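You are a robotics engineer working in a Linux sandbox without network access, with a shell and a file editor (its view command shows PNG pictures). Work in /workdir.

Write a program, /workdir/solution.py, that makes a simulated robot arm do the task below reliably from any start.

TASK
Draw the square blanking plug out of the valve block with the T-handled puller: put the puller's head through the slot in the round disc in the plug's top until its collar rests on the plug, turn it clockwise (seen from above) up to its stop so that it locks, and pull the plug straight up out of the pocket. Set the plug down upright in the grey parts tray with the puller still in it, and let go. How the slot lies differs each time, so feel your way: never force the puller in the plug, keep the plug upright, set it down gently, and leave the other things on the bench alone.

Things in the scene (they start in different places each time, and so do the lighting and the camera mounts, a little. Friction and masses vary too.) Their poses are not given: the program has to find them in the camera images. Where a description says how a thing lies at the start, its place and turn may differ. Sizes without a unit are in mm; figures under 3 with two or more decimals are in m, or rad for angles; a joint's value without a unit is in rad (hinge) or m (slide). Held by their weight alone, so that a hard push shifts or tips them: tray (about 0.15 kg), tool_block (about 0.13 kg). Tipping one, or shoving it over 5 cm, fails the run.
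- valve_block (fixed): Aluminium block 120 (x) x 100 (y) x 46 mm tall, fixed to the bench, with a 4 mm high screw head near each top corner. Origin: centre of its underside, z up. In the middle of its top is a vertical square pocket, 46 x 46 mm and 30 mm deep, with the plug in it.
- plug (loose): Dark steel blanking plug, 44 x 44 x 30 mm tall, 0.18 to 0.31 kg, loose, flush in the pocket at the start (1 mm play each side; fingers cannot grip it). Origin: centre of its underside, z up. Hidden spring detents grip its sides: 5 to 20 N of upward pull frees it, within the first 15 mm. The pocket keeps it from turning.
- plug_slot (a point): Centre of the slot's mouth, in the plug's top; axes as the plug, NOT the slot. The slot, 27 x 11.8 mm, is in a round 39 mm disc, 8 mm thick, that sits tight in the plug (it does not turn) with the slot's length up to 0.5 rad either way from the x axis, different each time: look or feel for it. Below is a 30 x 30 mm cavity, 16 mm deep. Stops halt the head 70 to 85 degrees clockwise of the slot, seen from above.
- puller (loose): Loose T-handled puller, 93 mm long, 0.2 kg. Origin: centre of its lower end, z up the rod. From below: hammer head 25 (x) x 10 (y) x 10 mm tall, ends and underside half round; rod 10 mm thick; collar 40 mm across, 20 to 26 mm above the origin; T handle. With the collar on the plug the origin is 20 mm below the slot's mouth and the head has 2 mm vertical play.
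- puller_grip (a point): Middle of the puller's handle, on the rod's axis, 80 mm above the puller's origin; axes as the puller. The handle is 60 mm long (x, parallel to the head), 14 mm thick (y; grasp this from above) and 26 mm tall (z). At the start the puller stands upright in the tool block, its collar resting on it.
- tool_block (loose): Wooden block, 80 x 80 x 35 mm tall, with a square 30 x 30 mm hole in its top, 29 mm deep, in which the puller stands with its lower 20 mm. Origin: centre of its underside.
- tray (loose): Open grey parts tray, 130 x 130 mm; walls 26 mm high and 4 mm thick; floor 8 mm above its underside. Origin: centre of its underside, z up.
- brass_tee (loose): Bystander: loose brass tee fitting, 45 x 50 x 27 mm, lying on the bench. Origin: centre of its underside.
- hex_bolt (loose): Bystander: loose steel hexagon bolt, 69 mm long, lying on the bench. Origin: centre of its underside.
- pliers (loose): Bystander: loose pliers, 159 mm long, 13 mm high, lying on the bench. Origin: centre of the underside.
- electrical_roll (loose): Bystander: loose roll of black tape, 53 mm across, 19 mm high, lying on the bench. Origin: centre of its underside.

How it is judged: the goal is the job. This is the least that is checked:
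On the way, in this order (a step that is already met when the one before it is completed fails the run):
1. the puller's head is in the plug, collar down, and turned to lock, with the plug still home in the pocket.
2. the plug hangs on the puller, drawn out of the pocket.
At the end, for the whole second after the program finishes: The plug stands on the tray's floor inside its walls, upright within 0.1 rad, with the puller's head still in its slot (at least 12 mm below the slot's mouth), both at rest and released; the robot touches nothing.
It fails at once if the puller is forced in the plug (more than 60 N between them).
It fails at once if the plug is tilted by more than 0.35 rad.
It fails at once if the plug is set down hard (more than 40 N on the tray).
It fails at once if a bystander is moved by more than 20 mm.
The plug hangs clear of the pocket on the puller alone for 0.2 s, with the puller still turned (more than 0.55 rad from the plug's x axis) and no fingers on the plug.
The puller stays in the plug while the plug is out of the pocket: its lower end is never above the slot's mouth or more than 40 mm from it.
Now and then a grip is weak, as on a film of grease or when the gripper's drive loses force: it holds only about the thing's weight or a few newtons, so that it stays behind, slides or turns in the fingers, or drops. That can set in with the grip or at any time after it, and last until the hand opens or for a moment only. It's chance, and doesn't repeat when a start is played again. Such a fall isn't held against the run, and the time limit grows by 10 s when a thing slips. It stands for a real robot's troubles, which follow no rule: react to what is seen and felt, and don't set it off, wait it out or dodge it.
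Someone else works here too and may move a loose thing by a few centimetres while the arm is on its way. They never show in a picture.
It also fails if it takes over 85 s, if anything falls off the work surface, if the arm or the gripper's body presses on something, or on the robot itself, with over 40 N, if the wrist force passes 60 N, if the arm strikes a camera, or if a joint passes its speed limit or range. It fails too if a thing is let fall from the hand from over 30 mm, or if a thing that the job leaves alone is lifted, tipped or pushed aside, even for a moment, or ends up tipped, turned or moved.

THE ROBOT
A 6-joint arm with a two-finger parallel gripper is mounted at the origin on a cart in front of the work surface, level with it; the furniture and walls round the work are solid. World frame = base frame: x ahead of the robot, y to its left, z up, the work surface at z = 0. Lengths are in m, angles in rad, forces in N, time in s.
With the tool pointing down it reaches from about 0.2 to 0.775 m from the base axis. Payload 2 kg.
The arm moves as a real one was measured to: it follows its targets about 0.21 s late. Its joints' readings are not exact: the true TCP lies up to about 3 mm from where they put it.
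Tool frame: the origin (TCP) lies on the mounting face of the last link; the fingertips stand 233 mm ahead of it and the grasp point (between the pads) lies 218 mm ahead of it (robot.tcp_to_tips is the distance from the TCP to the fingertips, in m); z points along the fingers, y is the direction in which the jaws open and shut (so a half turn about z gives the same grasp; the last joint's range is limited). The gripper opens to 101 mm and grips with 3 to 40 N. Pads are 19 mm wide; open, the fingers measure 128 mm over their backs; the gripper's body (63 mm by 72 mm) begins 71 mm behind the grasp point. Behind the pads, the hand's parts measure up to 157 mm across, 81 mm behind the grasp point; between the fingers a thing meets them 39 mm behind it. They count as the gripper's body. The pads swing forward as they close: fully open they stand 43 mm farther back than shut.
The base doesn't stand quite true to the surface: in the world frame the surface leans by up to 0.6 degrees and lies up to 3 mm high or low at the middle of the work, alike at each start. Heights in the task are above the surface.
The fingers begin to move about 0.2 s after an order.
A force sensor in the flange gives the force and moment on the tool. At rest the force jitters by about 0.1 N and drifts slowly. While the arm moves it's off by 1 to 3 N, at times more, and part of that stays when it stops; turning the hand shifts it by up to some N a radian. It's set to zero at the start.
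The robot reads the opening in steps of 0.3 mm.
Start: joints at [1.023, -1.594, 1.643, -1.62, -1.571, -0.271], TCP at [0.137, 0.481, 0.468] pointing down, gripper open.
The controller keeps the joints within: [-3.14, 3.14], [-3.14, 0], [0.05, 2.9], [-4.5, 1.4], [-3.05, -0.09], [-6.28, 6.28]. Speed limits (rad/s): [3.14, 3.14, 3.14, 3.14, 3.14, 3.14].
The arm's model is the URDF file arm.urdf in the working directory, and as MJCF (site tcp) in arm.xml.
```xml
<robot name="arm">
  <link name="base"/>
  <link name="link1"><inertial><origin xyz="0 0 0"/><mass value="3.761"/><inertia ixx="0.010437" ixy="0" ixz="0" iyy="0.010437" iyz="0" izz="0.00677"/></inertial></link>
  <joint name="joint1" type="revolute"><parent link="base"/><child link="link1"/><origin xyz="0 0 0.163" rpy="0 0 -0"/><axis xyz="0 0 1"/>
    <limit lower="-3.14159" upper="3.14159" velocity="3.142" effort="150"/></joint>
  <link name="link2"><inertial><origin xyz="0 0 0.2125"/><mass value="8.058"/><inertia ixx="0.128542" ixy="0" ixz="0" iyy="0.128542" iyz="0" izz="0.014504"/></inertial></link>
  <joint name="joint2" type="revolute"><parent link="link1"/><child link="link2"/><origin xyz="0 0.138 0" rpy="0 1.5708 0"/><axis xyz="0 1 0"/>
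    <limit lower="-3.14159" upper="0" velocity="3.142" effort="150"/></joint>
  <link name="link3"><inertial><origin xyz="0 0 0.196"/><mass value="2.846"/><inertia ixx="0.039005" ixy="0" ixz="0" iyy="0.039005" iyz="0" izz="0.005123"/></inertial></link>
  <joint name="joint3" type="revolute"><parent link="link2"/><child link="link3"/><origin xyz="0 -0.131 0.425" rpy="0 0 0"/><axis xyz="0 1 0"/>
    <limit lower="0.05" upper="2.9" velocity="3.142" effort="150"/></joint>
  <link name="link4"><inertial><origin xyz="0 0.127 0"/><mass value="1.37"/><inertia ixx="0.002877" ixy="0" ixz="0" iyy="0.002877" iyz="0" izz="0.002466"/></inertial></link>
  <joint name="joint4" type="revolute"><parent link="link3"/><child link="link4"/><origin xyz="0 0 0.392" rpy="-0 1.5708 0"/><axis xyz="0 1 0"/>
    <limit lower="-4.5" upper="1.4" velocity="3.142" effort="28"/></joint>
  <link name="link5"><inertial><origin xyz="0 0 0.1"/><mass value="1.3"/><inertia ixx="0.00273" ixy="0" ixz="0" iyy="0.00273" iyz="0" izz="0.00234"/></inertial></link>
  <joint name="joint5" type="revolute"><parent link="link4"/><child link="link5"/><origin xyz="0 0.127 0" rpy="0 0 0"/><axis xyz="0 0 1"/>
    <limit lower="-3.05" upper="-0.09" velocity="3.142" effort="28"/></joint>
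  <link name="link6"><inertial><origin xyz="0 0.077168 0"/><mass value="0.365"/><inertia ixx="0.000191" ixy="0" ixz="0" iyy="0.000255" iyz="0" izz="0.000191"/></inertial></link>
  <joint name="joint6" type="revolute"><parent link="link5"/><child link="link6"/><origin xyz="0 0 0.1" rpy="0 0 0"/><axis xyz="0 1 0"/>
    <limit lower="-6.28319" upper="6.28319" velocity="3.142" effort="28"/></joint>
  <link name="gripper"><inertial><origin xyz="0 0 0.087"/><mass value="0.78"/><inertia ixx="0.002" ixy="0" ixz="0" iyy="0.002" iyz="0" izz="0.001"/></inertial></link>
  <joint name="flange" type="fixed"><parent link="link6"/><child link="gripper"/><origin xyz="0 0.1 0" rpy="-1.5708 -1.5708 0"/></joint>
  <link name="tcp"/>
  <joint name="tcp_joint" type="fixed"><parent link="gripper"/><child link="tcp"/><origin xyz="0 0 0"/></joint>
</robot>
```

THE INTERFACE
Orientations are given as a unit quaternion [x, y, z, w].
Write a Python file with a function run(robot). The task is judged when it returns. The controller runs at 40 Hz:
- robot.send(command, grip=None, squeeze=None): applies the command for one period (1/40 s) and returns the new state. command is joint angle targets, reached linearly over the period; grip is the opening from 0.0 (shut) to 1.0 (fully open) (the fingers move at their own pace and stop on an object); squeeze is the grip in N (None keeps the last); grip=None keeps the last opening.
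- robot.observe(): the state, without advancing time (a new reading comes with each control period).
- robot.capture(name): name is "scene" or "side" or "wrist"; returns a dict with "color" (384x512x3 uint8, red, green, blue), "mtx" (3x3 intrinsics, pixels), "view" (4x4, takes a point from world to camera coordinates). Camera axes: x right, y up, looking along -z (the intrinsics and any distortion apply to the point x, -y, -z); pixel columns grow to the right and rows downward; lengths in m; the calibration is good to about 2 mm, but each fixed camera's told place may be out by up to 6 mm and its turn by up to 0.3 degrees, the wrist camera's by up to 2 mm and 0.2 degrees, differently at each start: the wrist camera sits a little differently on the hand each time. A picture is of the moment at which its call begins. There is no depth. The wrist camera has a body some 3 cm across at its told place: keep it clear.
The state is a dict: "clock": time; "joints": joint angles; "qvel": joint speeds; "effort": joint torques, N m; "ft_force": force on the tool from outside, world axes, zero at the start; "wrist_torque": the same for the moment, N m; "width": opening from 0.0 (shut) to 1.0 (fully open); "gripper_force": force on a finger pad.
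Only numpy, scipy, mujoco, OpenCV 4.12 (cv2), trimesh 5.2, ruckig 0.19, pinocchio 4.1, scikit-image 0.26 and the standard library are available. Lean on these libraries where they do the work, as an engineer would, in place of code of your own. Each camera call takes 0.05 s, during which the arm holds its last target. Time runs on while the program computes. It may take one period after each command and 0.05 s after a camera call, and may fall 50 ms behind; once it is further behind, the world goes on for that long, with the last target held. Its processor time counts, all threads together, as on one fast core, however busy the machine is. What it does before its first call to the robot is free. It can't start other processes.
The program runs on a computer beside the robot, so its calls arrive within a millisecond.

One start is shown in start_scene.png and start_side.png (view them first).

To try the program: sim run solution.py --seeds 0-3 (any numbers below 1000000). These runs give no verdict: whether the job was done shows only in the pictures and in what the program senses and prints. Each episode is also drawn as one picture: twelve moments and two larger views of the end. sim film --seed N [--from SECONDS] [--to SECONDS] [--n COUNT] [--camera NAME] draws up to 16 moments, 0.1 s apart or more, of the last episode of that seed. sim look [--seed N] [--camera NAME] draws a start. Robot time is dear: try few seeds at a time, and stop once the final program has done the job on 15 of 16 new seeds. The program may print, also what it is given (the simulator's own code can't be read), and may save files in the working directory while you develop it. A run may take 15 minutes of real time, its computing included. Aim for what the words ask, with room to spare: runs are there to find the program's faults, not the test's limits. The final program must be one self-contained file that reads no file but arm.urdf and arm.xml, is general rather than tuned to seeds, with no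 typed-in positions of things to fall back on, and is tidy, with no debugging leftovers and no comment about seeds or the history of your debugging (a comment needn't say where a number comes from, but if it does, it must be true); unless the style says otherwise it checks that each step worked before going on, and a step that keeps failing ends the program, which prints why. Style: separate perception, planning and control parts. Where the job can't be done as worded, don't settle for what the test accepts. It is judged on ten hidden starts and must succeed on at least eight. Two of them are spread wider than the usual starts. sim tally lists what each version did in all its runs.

View /workdir/start_scene.png

View /workdir/start_side.png

```bash
cd /workdir; ls -la; cat arm.xml; sim --help; nproc
```

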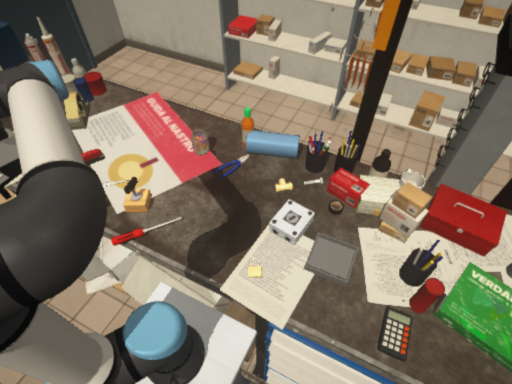

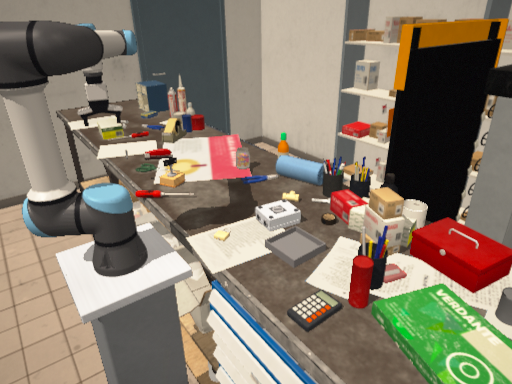

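```text
total 592
drwxr-xr-x  3 agent agent   4096 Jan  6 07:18 .
drwxr-xr-x 23 root  root    4096 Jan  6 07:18 ..
-rw-r--r--  1 agent agent   2849 Jan  1  1970 arm.urdf
-rw-r--r--  1 agent agent   1904 Jan  1  1970 arm.xml
drwxr-xr-x  2 agent agent   4096 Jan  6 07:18 pics
-rw-r--r--  1 agent agent 293837 Jan  1  1970 start_scene.png
-rw-r--r--  1 agent agent 288960 Jan  1  1970 start_side.png
<mujoco model="arm">
  <compiler angle="radian" eulerseq="XYZ"/>
  <worldbody>
    <body name="link1" pos="0 0 0.163" euler="0 0 -0">
      <joint name="joint1" axis="0 0 1" range="-3.14159 3.14159" armature="2.91"/>
      <inertial pos="0 0 0" mass="3.761" fullinertia="0.010437 0.010437 0.00677 0 0 0"/>
      <body name="link2" pos="0 0.138 0" euler="0 1.5708 0">
        <joint name="joint2" axis="0 1 0" range="-3.14159 0" armature="2.91"/>
        <inertial pos="0 0 0.2125" mass="8.058" fullinertia="0.128542 0.128542 0.014504 0 0 0"/>
        <body name="link3" pos="0 -0.131 0.425" euler="0 0 0">
          <joint name="joint3" axis="0 1 0" range="0.05 2.9" armature="2.58"/>
          <inertial pos="0 0 0.196" mass="2.846" fullinertia="0.039005 0.039005 0.005123 0 0 0"/>
          <body name="link4" pos="0 0 0.392" euler="-0 1.5708 0">
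            <joint name="joint4" axis="0 1 0" range="-4.5 1.4" armature="0.302"/>
            <inertial pos="0 0.127 0" mass="1.37" fullinertia="0.002877 0.002877 0.002466 0 0 0"/>
            <body name="link5" pos="0 0.127 0" euler="0 0 0">
              <joint name="joint5" axis="0 0 1" range="-3.05 -0.09" armature="0.297"/>
              <inertial pos="0 0 0.1" mass="1.3" fullinertia="0.00273 0.00273 0.00234 0 0 0"/>
              <body name="link6" pos="0 0 0.1" euler="0 0 0">
                <joint name="joint6" axis="0 1 0" range="-6.28319 6.28319" armature="0.292"/>
                <inertial pos="0 0.077168 0" mass="0.365" fullinertia="0.000191 0.000255 0.000191 0 0 0"/>
                <body name="gripper" pos="0 0.1 0" euler="-1.5708 -1.5708 0">
                  <inertial pos="0 0 0.087" mass="0.78" diaginertia="0.002 0.002 0.001"/>
                  <site name="tcp" pos="0 0 0"/>
                </body>
              </body>
            </body>
          </body>
        </body>
      </body>
    </body>
  </worldbody>
</mujoco>usage: sim [-h] {run,look,film,tally} ...

positional arguments:
  {run,look,film,tally}

options:
  -h, --help            show this help message and exit
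4
```

```bash
cd /workdir; for c in run look film tally; do sim $c --help; done; for s in 1 2 3; do sim look --seed $s; done; sim look --seed 1 --camera wrist; ls pics; python3 -c "import matplotlib" ; python3 --version
```

```text
usage: sim run [-h] [--seeds SEEDS] [--film] program

positional arguments:
  program

options:
  -h, --help     show this help message and exit
  --seeds SEEDS
  --film
usage: sim look [-h] [--seed SEED] [--camera CAMERA]

options:
  -h, --help       show this help message and exit
  --seed SEED
  --camera CAMERA
usage: sim film [-h] [--seed SEED] [--from START] [--to STOP] [--n N]
                [--camera CAMERA]

options:
  -h, --help       show this help message and exit
  --seed SEED
  --from START
  --to STOP
  --n N
  --camera CAMERA
usage: sim tally [-h] [program]

positional arguments:
  program

options:
  -h, --help  show this help message and exit
picture: /workdir/pics/look_1.png
picture: /workdir/pics/look_2.png
picture: /workdir/pics/look_3.png
picture: /workdir/pics/look_4.png
look_1.png
look_2.png
look_3.png
look_4.png
Python 3.13.15
Traceback (most recent call last):
  File "<string>", line 1, in <module>
    import matplotlib
ModuleNotFoundError: No module named 'matplotlib'
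```

View /workdir/pics/look_1.png

View /workdir/pics/look_2.png

View /workdir/pics/look_3.png

View /workdir/pics/look_4.png

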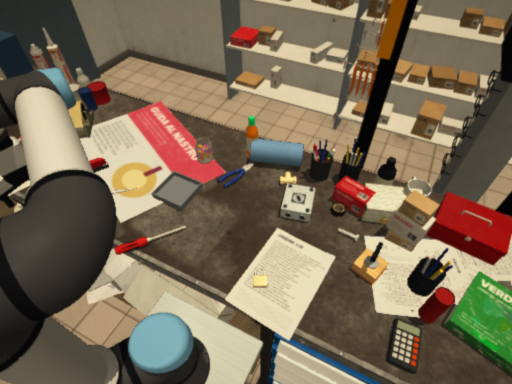

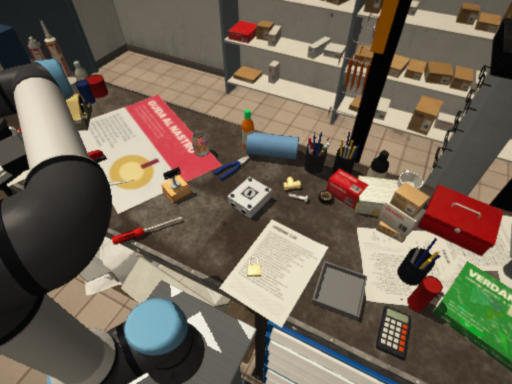

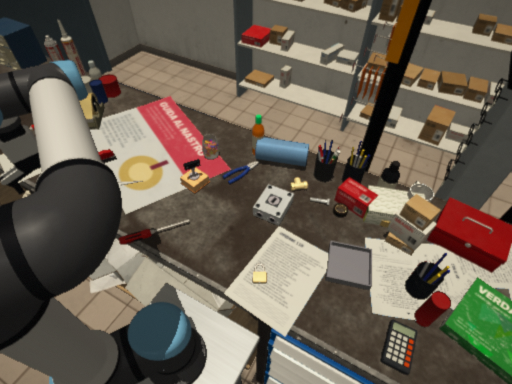

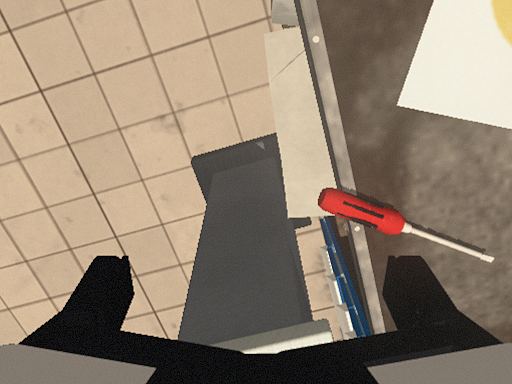

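```bash
cd /workdir; mkdir -p dev data; cat > dev/dump.py <<'E'
import numpy as np, pickle, time, os
def run(robot):
    s=robot.observe()
    d={n:robot.capture(n) for n in ('scene','side','wrist')}
    d['state']=s
    k=len([f for f in os.listdir('/workdir/data') if f.startswith('start')])
    pickle.dump(d,open('/workdir/data/start_%d_%d.pkl'%(k,os.getpid()),'wb'))
    np.set_printoptions(precision=4,suppress=True)
    print(s, [a for a in dir(robot) if a[0]!='_'], robot.tcp_to_tips)
    for n in ('scene','side','wrist'):
        print(n,{k:v for k,v in d[n].items() if k not in('color','view')}); print(np.linalg.inv(d[n]['view']))
E
time sim run dev/dump.py --seeds 0-1; ls data pics
```

```text
seed 0: ran (1.45 s)
  peaks (forces smoothed over 0.04 s; joint_speed as a share of its limit): {'wrist_N': 0.03, 'joint_speed': 0.0}
  printed:
    {'clock': 0.0, 'joints': array([ 1.0227, -1.5939,  1.6434, -1.6203, -1.5708, -0.2713]), 'qvel': array([ 0.0006, -0.0001, -0.001 , -0.0015, -0.0003, -0.0007]), 'effort': array([ -0.1151, -21.2187, -22.5265,  -2.46  ,  -0.0156,   0.0178]), 'ft_force': array([0., 0., 0.]), 'wrist_torque': array([-0.0001, -0.0007,  0.0004]), 'gripper_force': 0.0, 'width': 0.999345238095238} ['PlanningError', 'capture', 'observe', 'send', 'tcp_to_tips'] 0.2335
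    scene {'mtx': array([[329.4135,   0.    , 257.7174],
           [  0.    , 329.4135, 195.2184],
           [  0.    ,   0.    ,   1.    ]])}
    [[ 0.4316  0.6935 -0.5769 -0.1184]
     [-0.9018  0.3148 -0.2962 -0.2947]
     [-0.0238  0.6481  0.7612  0.8972]
     [ 0.      0.      0.      1.    ]]
    side {'mtx': array([[370.5674,   0.    , 255.3086],
           [  0.    , 370.5674, 182.9729],
           [  0.    ,   0.    ,   1.    ]])}
    [[ 0.8045  0.2606 -0.5338 -0.2038]
     [-0.5935  0.3149 -0.7407 -0.968 ]
     [-0.025   0.9126  0.408   0.63  ]
     [ 0.      0.      0.      1.    ]]
    wrist {'mtx': array([[399.6719,   0.    , 252.1968],
           [  0.    , 399.6719, 188.9935],
           [  0.    ,   0.    ,   1.    ]])}
    [[ 0.962   0.2476  0.1147  0.1595]
     [-0.2729  0.871   0.4086  0.5772]
     [ 0.0013 -0.4244  0.9055  0.4086]
     [ 0.      0.      0.      1.    ]]
seed 1: ran (1.45 s)
  peaks (forces smoothed over 0.04 s; joint_speed as a share of its limit): {'wrist_N': 0.03, 'joint_speed': 0.0}
  printed:
    {'clock': 0.0, 'joints': array([ 1.0227, -1.5939,  1.6434, -1.6203, -1.5708, -0.2713]), 'qvel': array([-0.0003,  0.0006, -0.0008, -0.001 ,  0.0022,  0.0004]), 'effort': array([ -0.1054, -21.2769, -22.5046,  -2.4534,   0.0334,   0.0413]), 'ft_force': array([0., 0., 0.]), 'wrist_torque': array([0.0086, 0.0057, 0.0032]), 'gripper_force': 0.0, 'width': 0.999345238095238} ['PlanningError', 'capture', 'observe', 'send', 'tcp_to_tips'] 0.2335
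    scene {'mtx': array([[329.4135,   0.    , 257.7174],
           [  0.    , 329.4135, 195.2184],
           [  0.    ,   0.    ,   1.    ]])}
    [[ 0.4497  0.6734 -0.5869 -0.1022]
     [-0.8932  0.3356 -0.2994 -0.2763]
     [-0.0046  0.6588  0.7523  0.8997]
     [ 0.      0.      0.      1.    ]]
    side {'mtx': array([[370.5674,   0.    , 255.3086],
           [  0.    , 370.5674, 182.9729],
           [  0.    ,   0.    ,   1.    ]])}
    [[ 0.8103  0.266  -0.5222 -0.1861]
     [-0.5859  0.3485 -0.7317 -0.9629]
     [-0.0127  0.8988  0.4382  0.6531]
     [ 0.      0.      0.      1.    ]]
    wrist {'mtx': array([[399.6719,   0.    , 252.1968],
           [  0.    , 399.6719, 188.9935],
           [  0.    ,   0.    ,   1.    ]])}
    [[ 0.962   0.2476  0.1147  0.1595]
     [-0.2729  0.871   0.4086  0.5772]
     [ 0.0013 -0.4244  0.9055  0.4086]
     [ 0.      0.      0.      1.    ]]
2 run
data:
start_0_999.pkl
start_1_1000.pkl

pics:
look_1.png
look_2.png
look_3.png
look_4.png

real	0m4.660s
user	0m0.029s
sys	0m0.004s
```

```bash
cd /workdir; sim run dev/dump.py --seeds 2-19 >/dev/null; ls data; cat > dev/common.py <<'E'
import numpy as np, pickle, glob, cv2, mujoco
np.set_printoptions(precision=4,suppress=True,linewidth=160)
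M=mujoco.MjModel.from_xml_path('/workdir/arm.xml'); D=mujoco.MjData(M)
def fk(q):
    D.qpos[:]=q; mujoco.mj_kinematics(M,D); T=np.eye(4); T[:3,:3]=D.site_xmat[0].reshape(3,3); T[:3,3]=D.site_xpos[0]; return T
def proj(c,P):
    p=(P@c['view'][:3,:3].T+c['view'][:3,3])*[1,-1,-1]; u=p@c['mtx'].T; return u[...,:2]/u[...,2:]
def ortho(c,z,x0=0.1,x1=0.9,y0=-0.65,y1=0.65,res=0.002):
    X,Y=np.meshgrid(np.arange(x1,x0,-res),np.arange(y1,y0,-res),indexing='ij')
    u=proj(c,np.stack([X,Y,X*0+z],-1)).astype('f4')
    return cv2.remap(c['color'],u[...,0],u[...,1],cv2.INTER_LINEAR)
def starts():
    fs=sorted(glob.glob('/workdir/data/start_*'),key=lambda f:int(f.split('_')[-1][:-4]))
    return [pickle.load(open(f,'rb')) for f in fs]
def save(n,im): cv2.imwrite('/workdir/pics/'+n+'.png',im[...,::-1])
def grid(ims,n):
    ims=list(ims)
    while len(ims)%n: ims.append(ims[0]*0)
    return np.vstack([np.hstack(ims[i:i+n]) for i in range(0,len(ims),n)])
E
cd dev; python3 -c "
from common import *
S=starts()
T=fk(S[0]['state']['joints']);print(T)
for s in S[:3]: print(np.linalg.inv(fk(s['state']['joints']))@np.linalg.inv(s['wrist']['view']))
save('o',grid([ortho(s['scene'],0.02,x0=.2,res=.0025) for s in S],4))
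save('o1',grid([ortho(S[0][n],0.0,res=.00125) for n in ('scene','side')],1))
"
```

View /workdir/pics/o.png

View /workdir/pics/o1.png

```text
start_0_999.pkl
start_10_1101.pkl
start_11_1104.pkl
start_12_1107.pkl
start_13_1115.pkl
start_14_1133.pkl
start_15_1136.pkl
start_16_1139.pkl
start_17_1152.pkl
start_18_1165.pkl
start_19_1168.pkl
start_1_1000.pkl
start_2_1035.pkl
start_3_1042.pkl
start_4_1037.pkl
start_5_1039.pkl
start_6_1069.pkl
start_7_1072.pkl
start_8_1075.pkl
start_9_1083.pkl
[[ 0.2733  0.9619  0.      0.1366]
 [ 0.9619 -0.2733  0.      0.481 ]
 [ 0.      0.     -1.      0.4685]
 [ 0.      0.      0.      1.    ]]
[[ 0.0004  0.9055  0.4244  0.0989]
 [ 1.      0.0002 -0.0013 -0.0043]
 [-0.0013  0.4244 -0.9055  0.0599]
 [ 0.      0.      0.      1.    ]]
[[ 0.0004  0.9055  0.4244  0.0989]
 [ 1.      0.0002 -0.0013 -0.0043]
 [-0.0013  0.4244 -0.9055  0.0599]
 [ 0.      0.      0.      1.    ]]
[[ 0.0004  0.9055  0.4244  0.0989]
 [ 1.      0.0002 -0.0013 -0.0043]
 [-0.0013  0.4244 -0.9055  0.0599]
 [ 0.      0.      0.      1.    ]]
```

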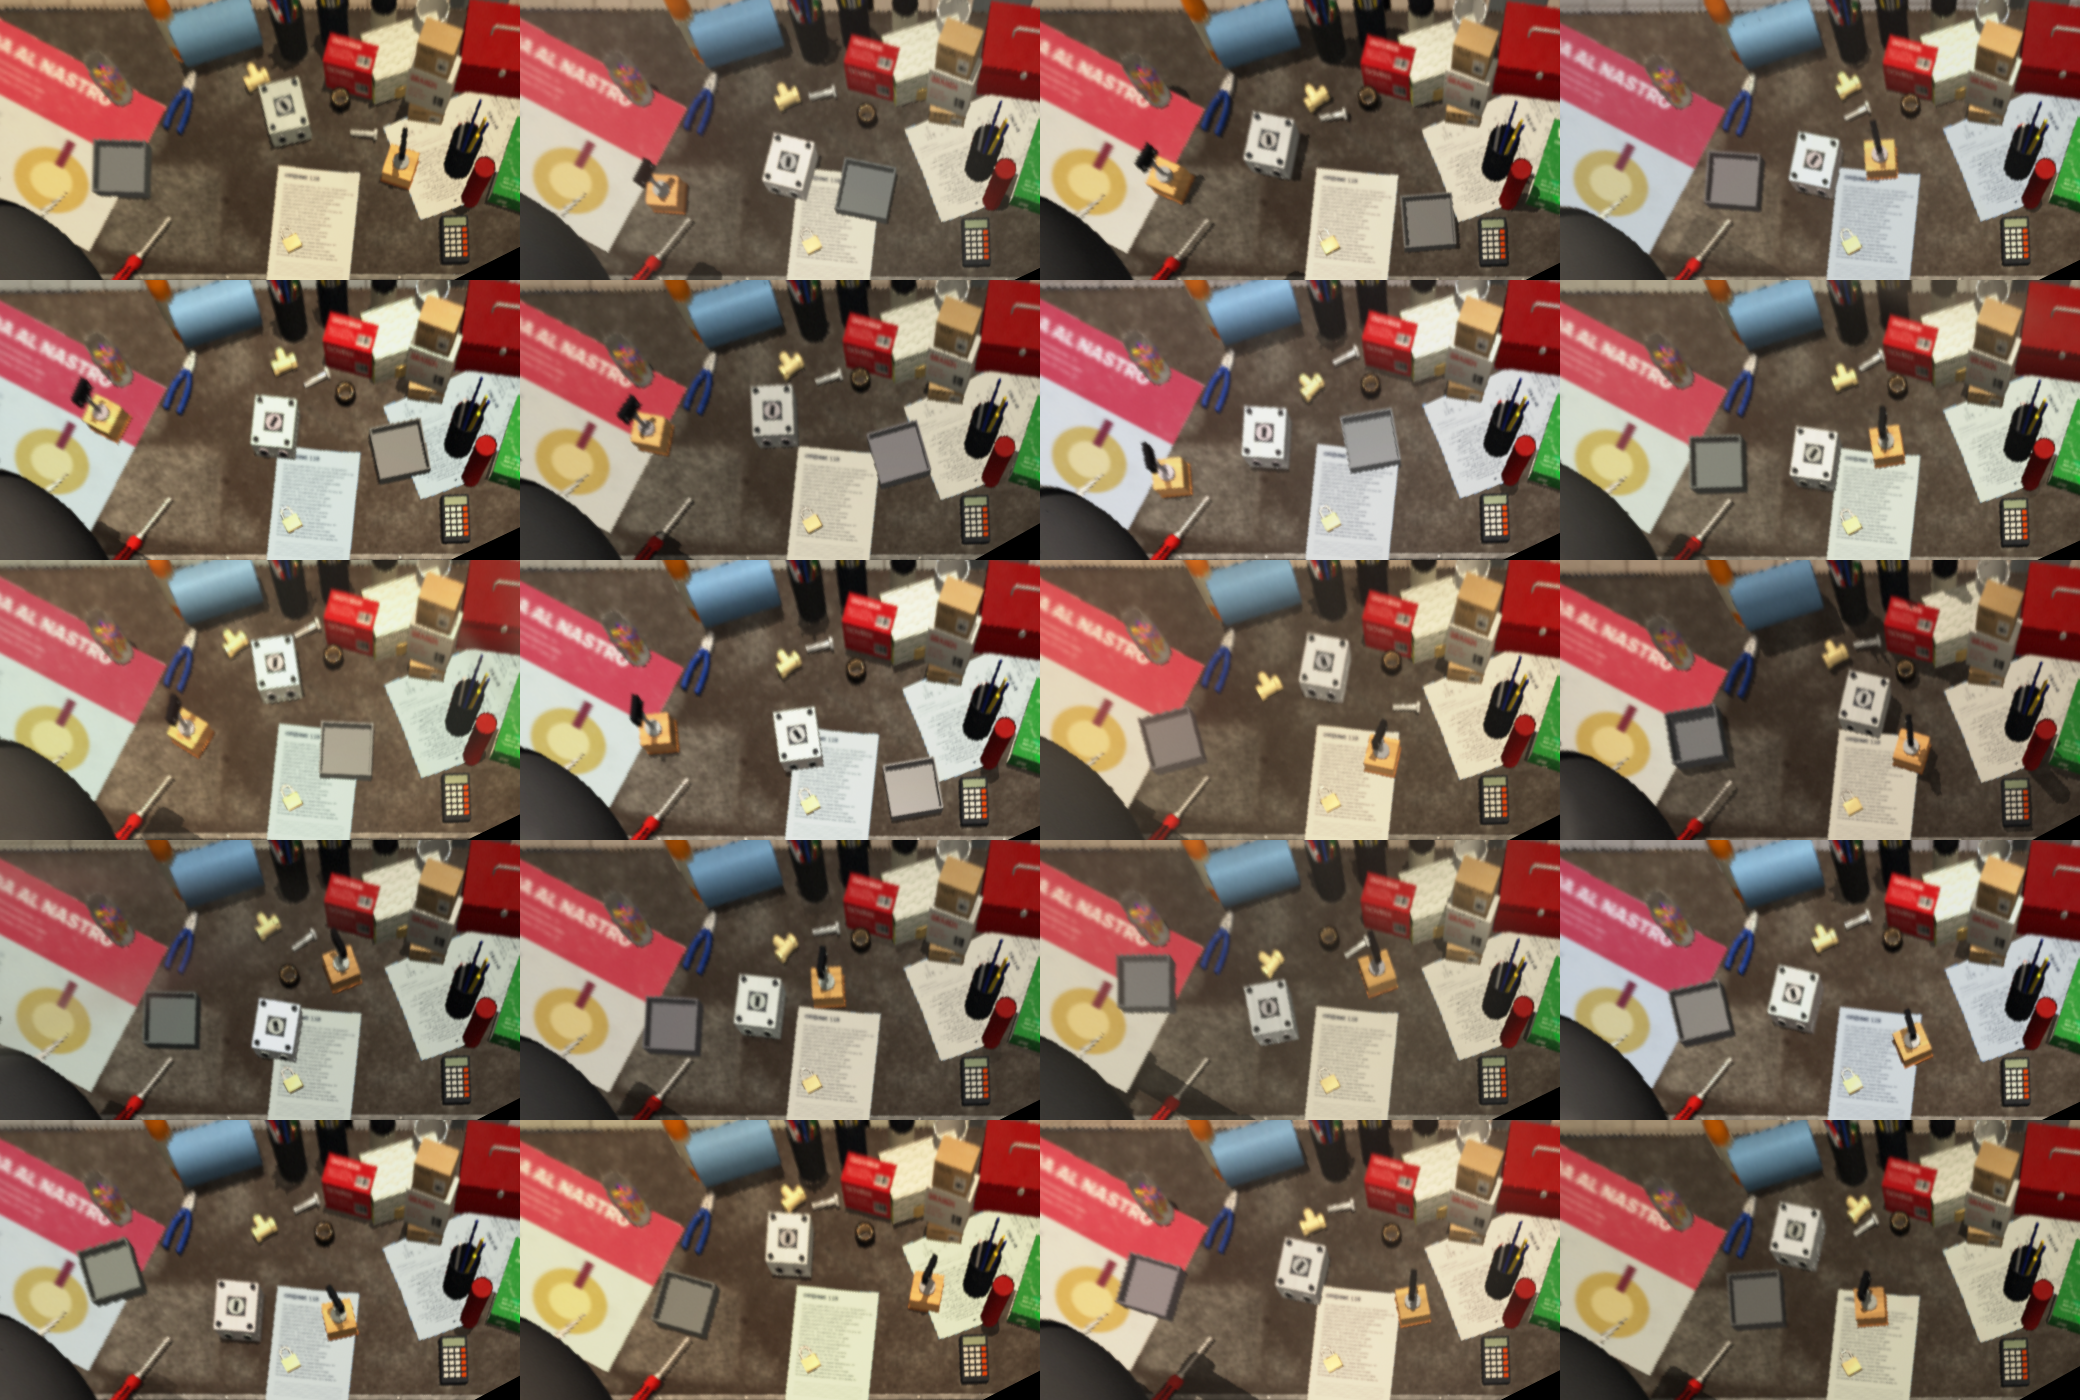

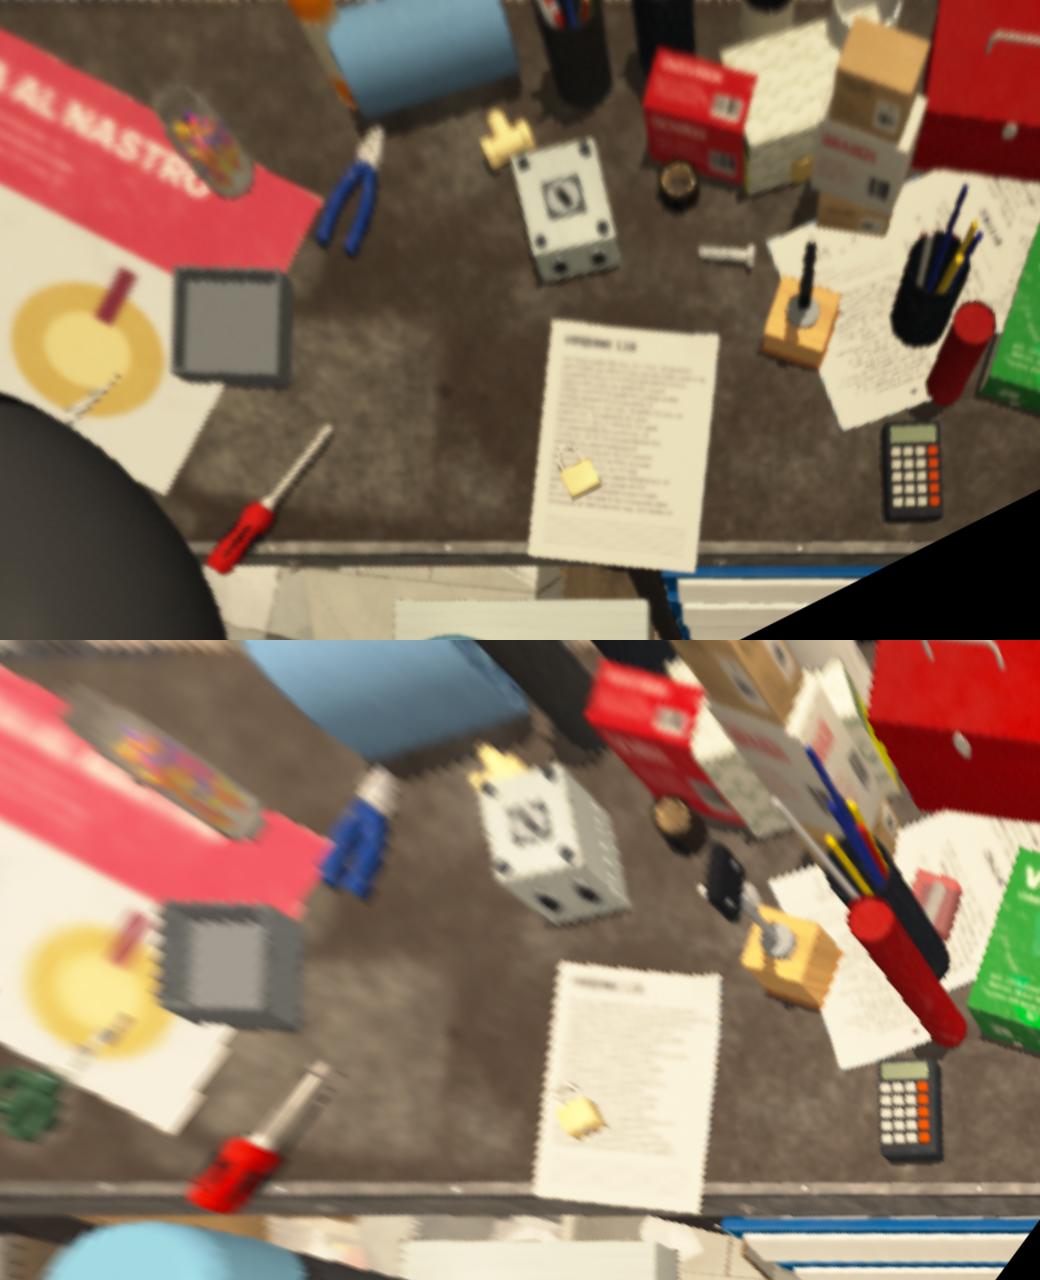

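```bash
cd /workdir/dev; python3 -c "
from common import *
S=starts()
save('o',grid([cv2.resize(S[i]['scene']['color'][140:330,100:420],None,fx=3,fy=3,interpolation=cv2.INTER_CUBIC) for i in (0,8,9,11,12,14)],2))
def ray(c,u):
    T=np.linalg.inv(c['view']); d=np.linalg.inv(c['mtx'])@[*u,1]; return T[:3,3],T[:3,:3]@(d*[1,-1,-1])
def tri(a,b):
    (o,d),(p,e)=a,b; t=np.linalg.lstsq(np.c_[d,-e],p-o,rcond=None)[0]; return o+t[0]*d,p+t[1]*e
s=[x for x in S if abs(np.linalg.inv(x['scene']['view'])[0,3]+0.1184)<1e-3][0]
for n,a,b in [('boxtop',(412,196),(387,194)),('pens',(437,241),(386,229)),('red',(434,287),(362,259)),('bottle',(248,108),(283,134)),('jar',(199,135),(242,150))]:
    print(n,tri(ray(s['scene'],a),ray(s['side'],b)))
"
```

View /workdir/pics/o.png

```text
boxtop (array([ 0.63  , -0.4169,  0.1522]), array([ 0.6432, -0.425 ,  0.1668]))
pens (array([ 0.517 , -0.5064,  0.1297]), array([ 0.5252, -0.5109,  0.1377]))
red (array([ 0.3964, -0.5243,  0.0978]), array([ 0.4113, -0.5314,  0.1095]))
bottle (array([0.8002, 0.2042, 0.1738]), array([0.7959, 0.2063, 0.1697]))
jar (array([0.6842, 0.3641, 0.0796]), array([0.686 , 0.3634, 0.0808]))
```

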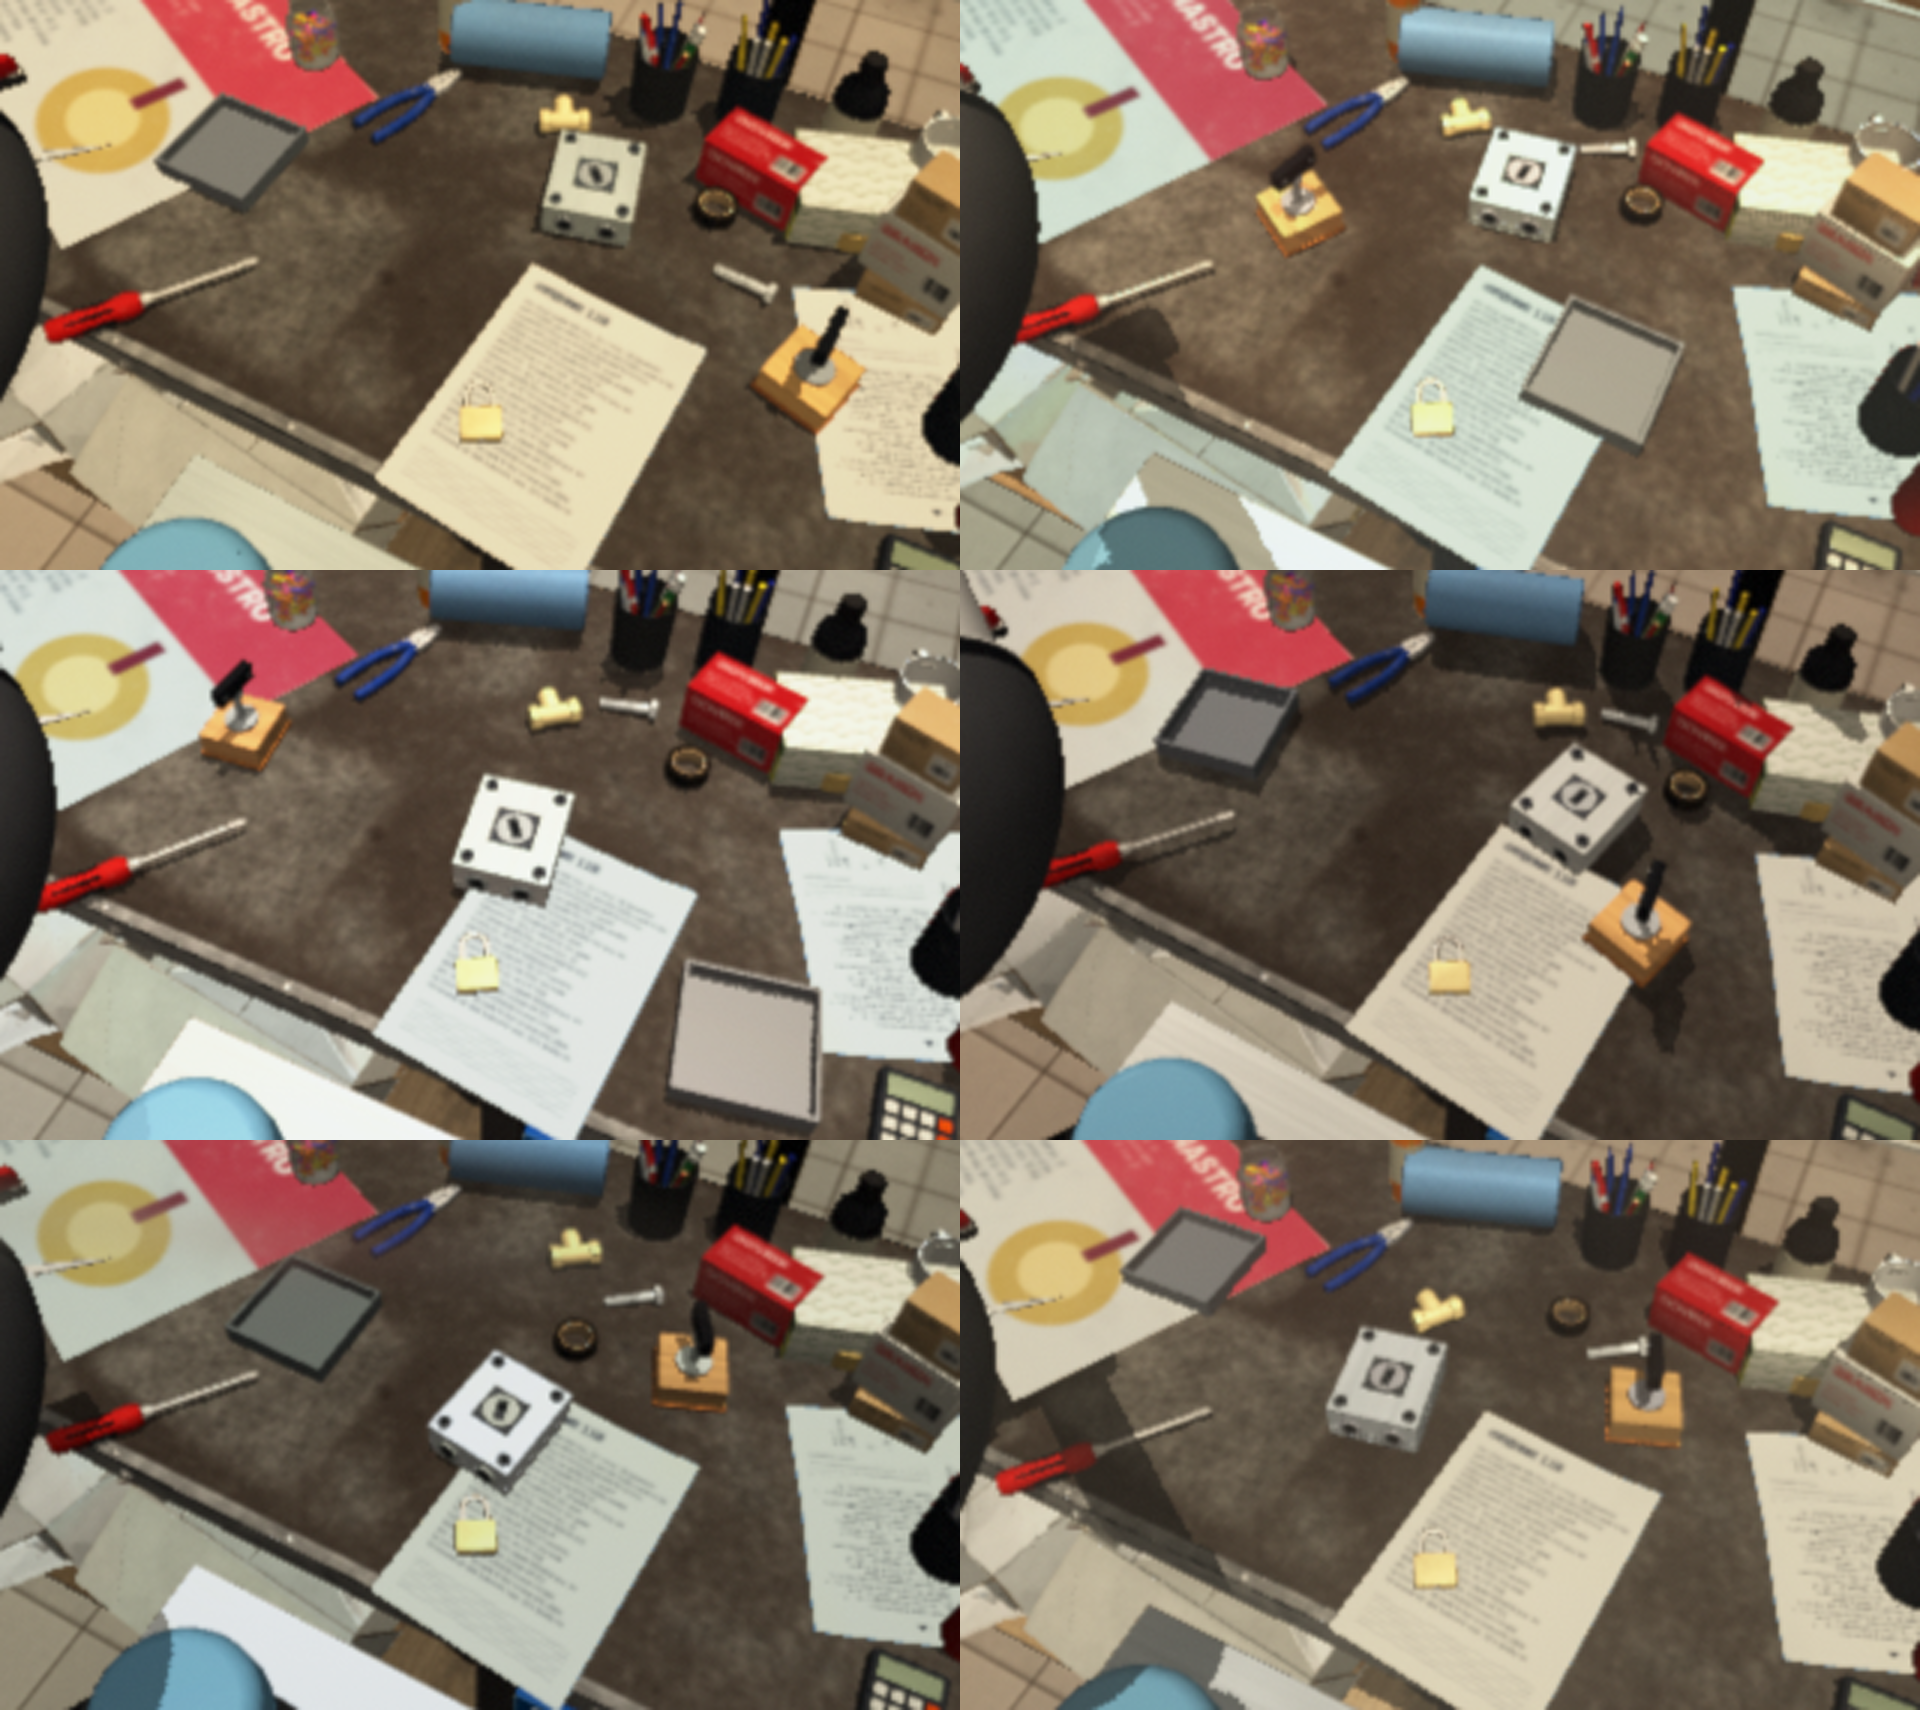

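```bash
cd /workdir/dev; cat > coarse.py <<'E'
import numpy as np, cv2
from scipy import ndimage
def rot2(a): return np.array([[np.cos(a),-np.sin(a)],[np.sin(a),np.cos(a)]])
class Picture:
    def __init__(s,shot):
        s.rgb=shot['color'].astype(np.float32); s.P=shot['mtx']@np.diag([1,-1,-1.])@shot['view'][:3]
    def top_view(s,img,centre,z,yaw,n,res):
        A=np.zeros((4,3)); A[:2,:2]=rot2(yaw)*res; A[:2,2]=centre-A[:2,:2]@np.full(2,(n-1)/2); A[2,2]=z; A[3,2]=1
        return cv2.warpPerspective(img,s.P@A,(n,n),flags=cv2.INTER_LINEAR|cv2.WARP_INVERSE_MAP),A[:2]
def box(im,w,h,res,dx=0,dy=0):
    k=lambda v:2*int(v/res/2)+1
    return np.roll(cv2.blur(im,(k(w),k(h))),(-round(dy/res),-round(dx/res)),(0,1))
def search(fn,pic,yaws,centre=np.array([.5,0]),n=420,res=.003):
    best=[]
    for yaw in yaws:
        sc,A=fn(pic,lambda img,z:pic.top_view(img,centre,z,yaw,n,res),res)
        for _ in range(3):
            j,i=np.unravel_index(np.argmax(sc),sc.shape); best.append((sc[j,i],*(A@[i,j,1]),yaw)); sc[max(j-20,0):j+20,max(i-20,0):i+20]=-9
    best.sort(reverse=True); out=[]
    for b in best:
        if all(np.hypot(b[1]-o[1],b[2]-o[2])>.06 for o in out): out.append(b)
    return np.array(out[:2])
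def tray(pic,view,res):
    g,A=view(np.log(pic.rgb.mean(2)+8),.017)
    m=box(g,.09,.09,res); sd=np.sqrt(np.maximum(box(g*g,.09,.09,res)-m*m,0))
    sides=[]
    for ax in (0,1):
        strip=box(g,*((.003,.09) if ax==0 else (.09,.003)),res)
        for sg in (1,-1):
            sides.append(m-np.min([np.roll(strip,-sg*round(d/res),1-ax) for d in (.057,.060,.063,.066)],0))
    sides=np.clip(sides,-.3,.4)
    return sides.min(0)*.5+sides.mean(0)*.5-4*sd-(g==0),A
def valve(pic,view,res):
    g,A=view(pic.rgb.mean(2),.046)
    X,Y=np.meshgrid(np.arange(-21,22)*res,np.arange(-18,19)*res)
    t=np.ones_like(X); t[(abs(X)>.06)|(abs(Y)>.05)]=.5; t[(abs(X)<.023)&(abs(Y)<.023)]=.2; t[np.hypot(X,Y)<.0195]=.8; t[np.hypot(X,Y)<.009]=.4
    t[np.hypot(abs(X)-.048,abs(Y)-.038)<.007]=.1
    t=cv2.GaussianBlur(t.astype('f4'),(0,0),.8)
    r=cv2.matchTemplate(g,t,cv2.TM_CCOEFF_NORMED)
    return np.pad(r,((18,18),(21,21))),A
def block(pic,view,res):
    r,g,b=np.moveaxis(pic.rgb,2,0)
    wood=np.clip(((r-b)/(r+10)-.25)/.15,0,1)*np.clip((r-g)/(r+10)/.08,0,1)*np.clip((g-b)/(r+10)/.12,0,1)*np.clip((r-70)/40,0,1)
    w,A=view(wood,.035)
    S=lambda a:box(w,a,a,res)*(2*int(a/res/2)+1)**2
    N=lambda a:(2*int(a/res/2)+1)**2
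    ring=lambda a,b:(S(b)-S(a))/(N(b)-N(a))
    d,_=view(pic.rgb.max(2),.082)
    dark=np.clip(1-box(d,.015,.015,res)/120,0,1)
    return ring(.045,.075)-ring(.088,.115)*.7-.5*box(w,.027,.027,res)+.5*dark,A
def find(shot):
    p=Picture(shot)
    return dict(valve=search(valve,p,np.radians(np.arange(-90,90,10))),tray=search(tray,p,np.radians(np.arange(-45,45,7.5))),block=search(block,p,np.radians(np.arange(-45,45,15))))
if __name__=='__main__':
    from common import *
    import time; cv2.setNumThreads(1)
    ims=[]
    for s in starts():
        t=time.time(); r=find(s['scene']); print('%.2f'%(time.time()-t),*[(k,np.round(v[0],2).tolist(),round(float(v[1,0]),2)) for k,v in r.items()])
        im=s['scene']['color'].copy()
        for k,z,h in (('valve',.046,(.06,.05)),('tray',.026,(.065,.065)),('block',.035,(.04,.04))):
            _,x,y,a=r[k][0]; c=np.array([[1,1],[1,-1],[-1,-1],[-1,1]])*h@rot2(a).T+[x,y]
            cv2.polylines(im,[proj(s['scene'],np.c_[c,[z]*4]).round().astype('i4')],1,(0,255,0))
        ims.append(im[130:330,90:430])
    save('o',grid(ims,4))
E
python3 coarse.py
```

View /workdir/pics/o.png

```text
0.34 ('valve', [0.81, 0.62, -0.07, 0.17], 0.39) ('tray', [0.39, 0.48, 0.35, 0.0], 0.34) ('block', [1.04, 0.48, -0.35, -0.26], 0.68)
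0.33 ('valve', [0.79, 0.48, -0.03, -0.17], 0.37) ('tray', [0.36, 0.42, -0.22, -0.26], 0.21) ('block', [0.94, 0.42, 0.29, -0.26], 0.81)
0.33 ('valve', [0.87, 0.53, 0.07, -0.17], 0.39) ('tray', [0.37, 0.35, -0.33, 0.0], 0.33) ('block', [1.13, 0.45, 0.33, -0.52], 0.88)
0.31 ('valve', [0.86, 0.48, 0.01, -0.17], 0.37) ('tray', [0.39, 0.45, 0.21, -0.13], 0.27) ('block', [0.98, 0.5, -0.15, 0.0], 0.71)
0.32 ('valve', [0.78, 0.53, -0.04, -0.17], 0.38) ('tray', [0.38, 0.48, -0.34, 0.26], 0.35) ('block', [1.1, 0.56, 0.39, -0.52], 0.76)
0.31 ('valve', [0.85, 0.56, 0.01, 0.0], 0.38) ('tray', [0.21, 0.08, -0.11, 0.0], 0.21) ('block', [1.12, 0.52, 0.33, -0.26], 0.8)
0.31 ('valve', [0.81, 0.5, 0.08, 0.0], 0.37) ('tray', [0.37, 0.09, -0.1, 0.26], 0.28) ('block', [0.9, 0.41, 0.32, 0.26], 0.71)
0.33 ('valve', [0.85, 0.45, 0.01, -0.17], 0.36) ('tray', [0.39, 0.44, 0.26, 0.0], 0.32) ('block', [1.05, 0.49, -0.16, 0.26], 0.72)
0.34 ('valve', [0.85, 0.62, -0.04, 0.17], 0.37) ('tray', [0.34, 0.43, -0.21, 0.0], 0.21) ('block', [0.78, 0.47, 0.18, -0.52], 0.6)
0.32 ('valve', [0.83, 0.45, -0.05, 0.17], 0.36) ('tray', [0.35, 0.32, -0.33, 0.26], 0.3) ('block', [1.05, 0.47, 0.31, 0.26], 0.71)
0.32 ('valve', [0.86, 0.62, -0.07, -0.17], 0.38) ('tray', [0.37, 0.45, 0.32, 0.26], 0.29) ('block', [0.87, 0.41, -0.2, -0.26], 0.76)
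0.31 ('valve', [0.79, 0.54, -0.11, -0.17], 0.41) ('tray', [0.29, 0.46, 0.3, 0.13], 0.27) ('block', [1.12, 0.42, -0.23, -0.26], 0.71)
0.31 ('valve', [0.9, 0.42, -0.05, -0.17], 0.38) ('tray', [0.39, 0.45, 0.22, 0.0], 0.23) ('block', [1.26, 0.58, -0.2, 0.26], 0.66)
0.32 ('valve', [0.84, 0.48, 0.05, -0.17], 0.38) ('tray', [0.38, 0.44, 0.27, 0.0], 0.23) ('block', [1.13, 0.53, -0.12, 0.0], 0.78)
0.32 ('valve', [0.9, 0.47, 0.07, 0.17], 0.38) ('tray', [0.38, 0.54, 0.39, 0.0], 0.31) ('block', [1.03, 0.57, -0.19, 0.26], 0.59)
0.32 ('valve', [0.79, 0.5, 0.06, -0.17], 0.38) ('tray', [0.38, 0.47, 0.29, 0.26], 0.31) ('block', [1.09, 0.39, -0.23, 0.52], 0.81)
0.31 ('valve', [0.75, 0.42, 0.05, 0.0], 0.41) ('tray', [0.38, 0.52, 0.37, 0.26], 0.22) ('block', [1.12, 0.4, -0.2, 0.26], 0.9)
0.33 ('valve', [0.81, 0.59, -0.03, 0.0], 0.39) ('tray', [0.38, 0.44, 0.24, -0.26], 0.31) ('block', [1.07, 0.47, -0.36, -0.26], 0.8)
0.32 ('valve', [0.86, 0.52, -0.01, -0.17], 0.41) ('tray', [0.39, 0.48, 0.38, -0.26], 0.17) ('block', [0.93, 0.44, -0.28, 0.26], 0.76)
0.34 ('valve', [0.84, 0.61, 0.05, -0.17], 0.37) ('tray', [0.39, 0.45, 0.16, 0.13], 0.28) ('block', [1.08, 0.44, -0.12, 0.0], 0.92)
```

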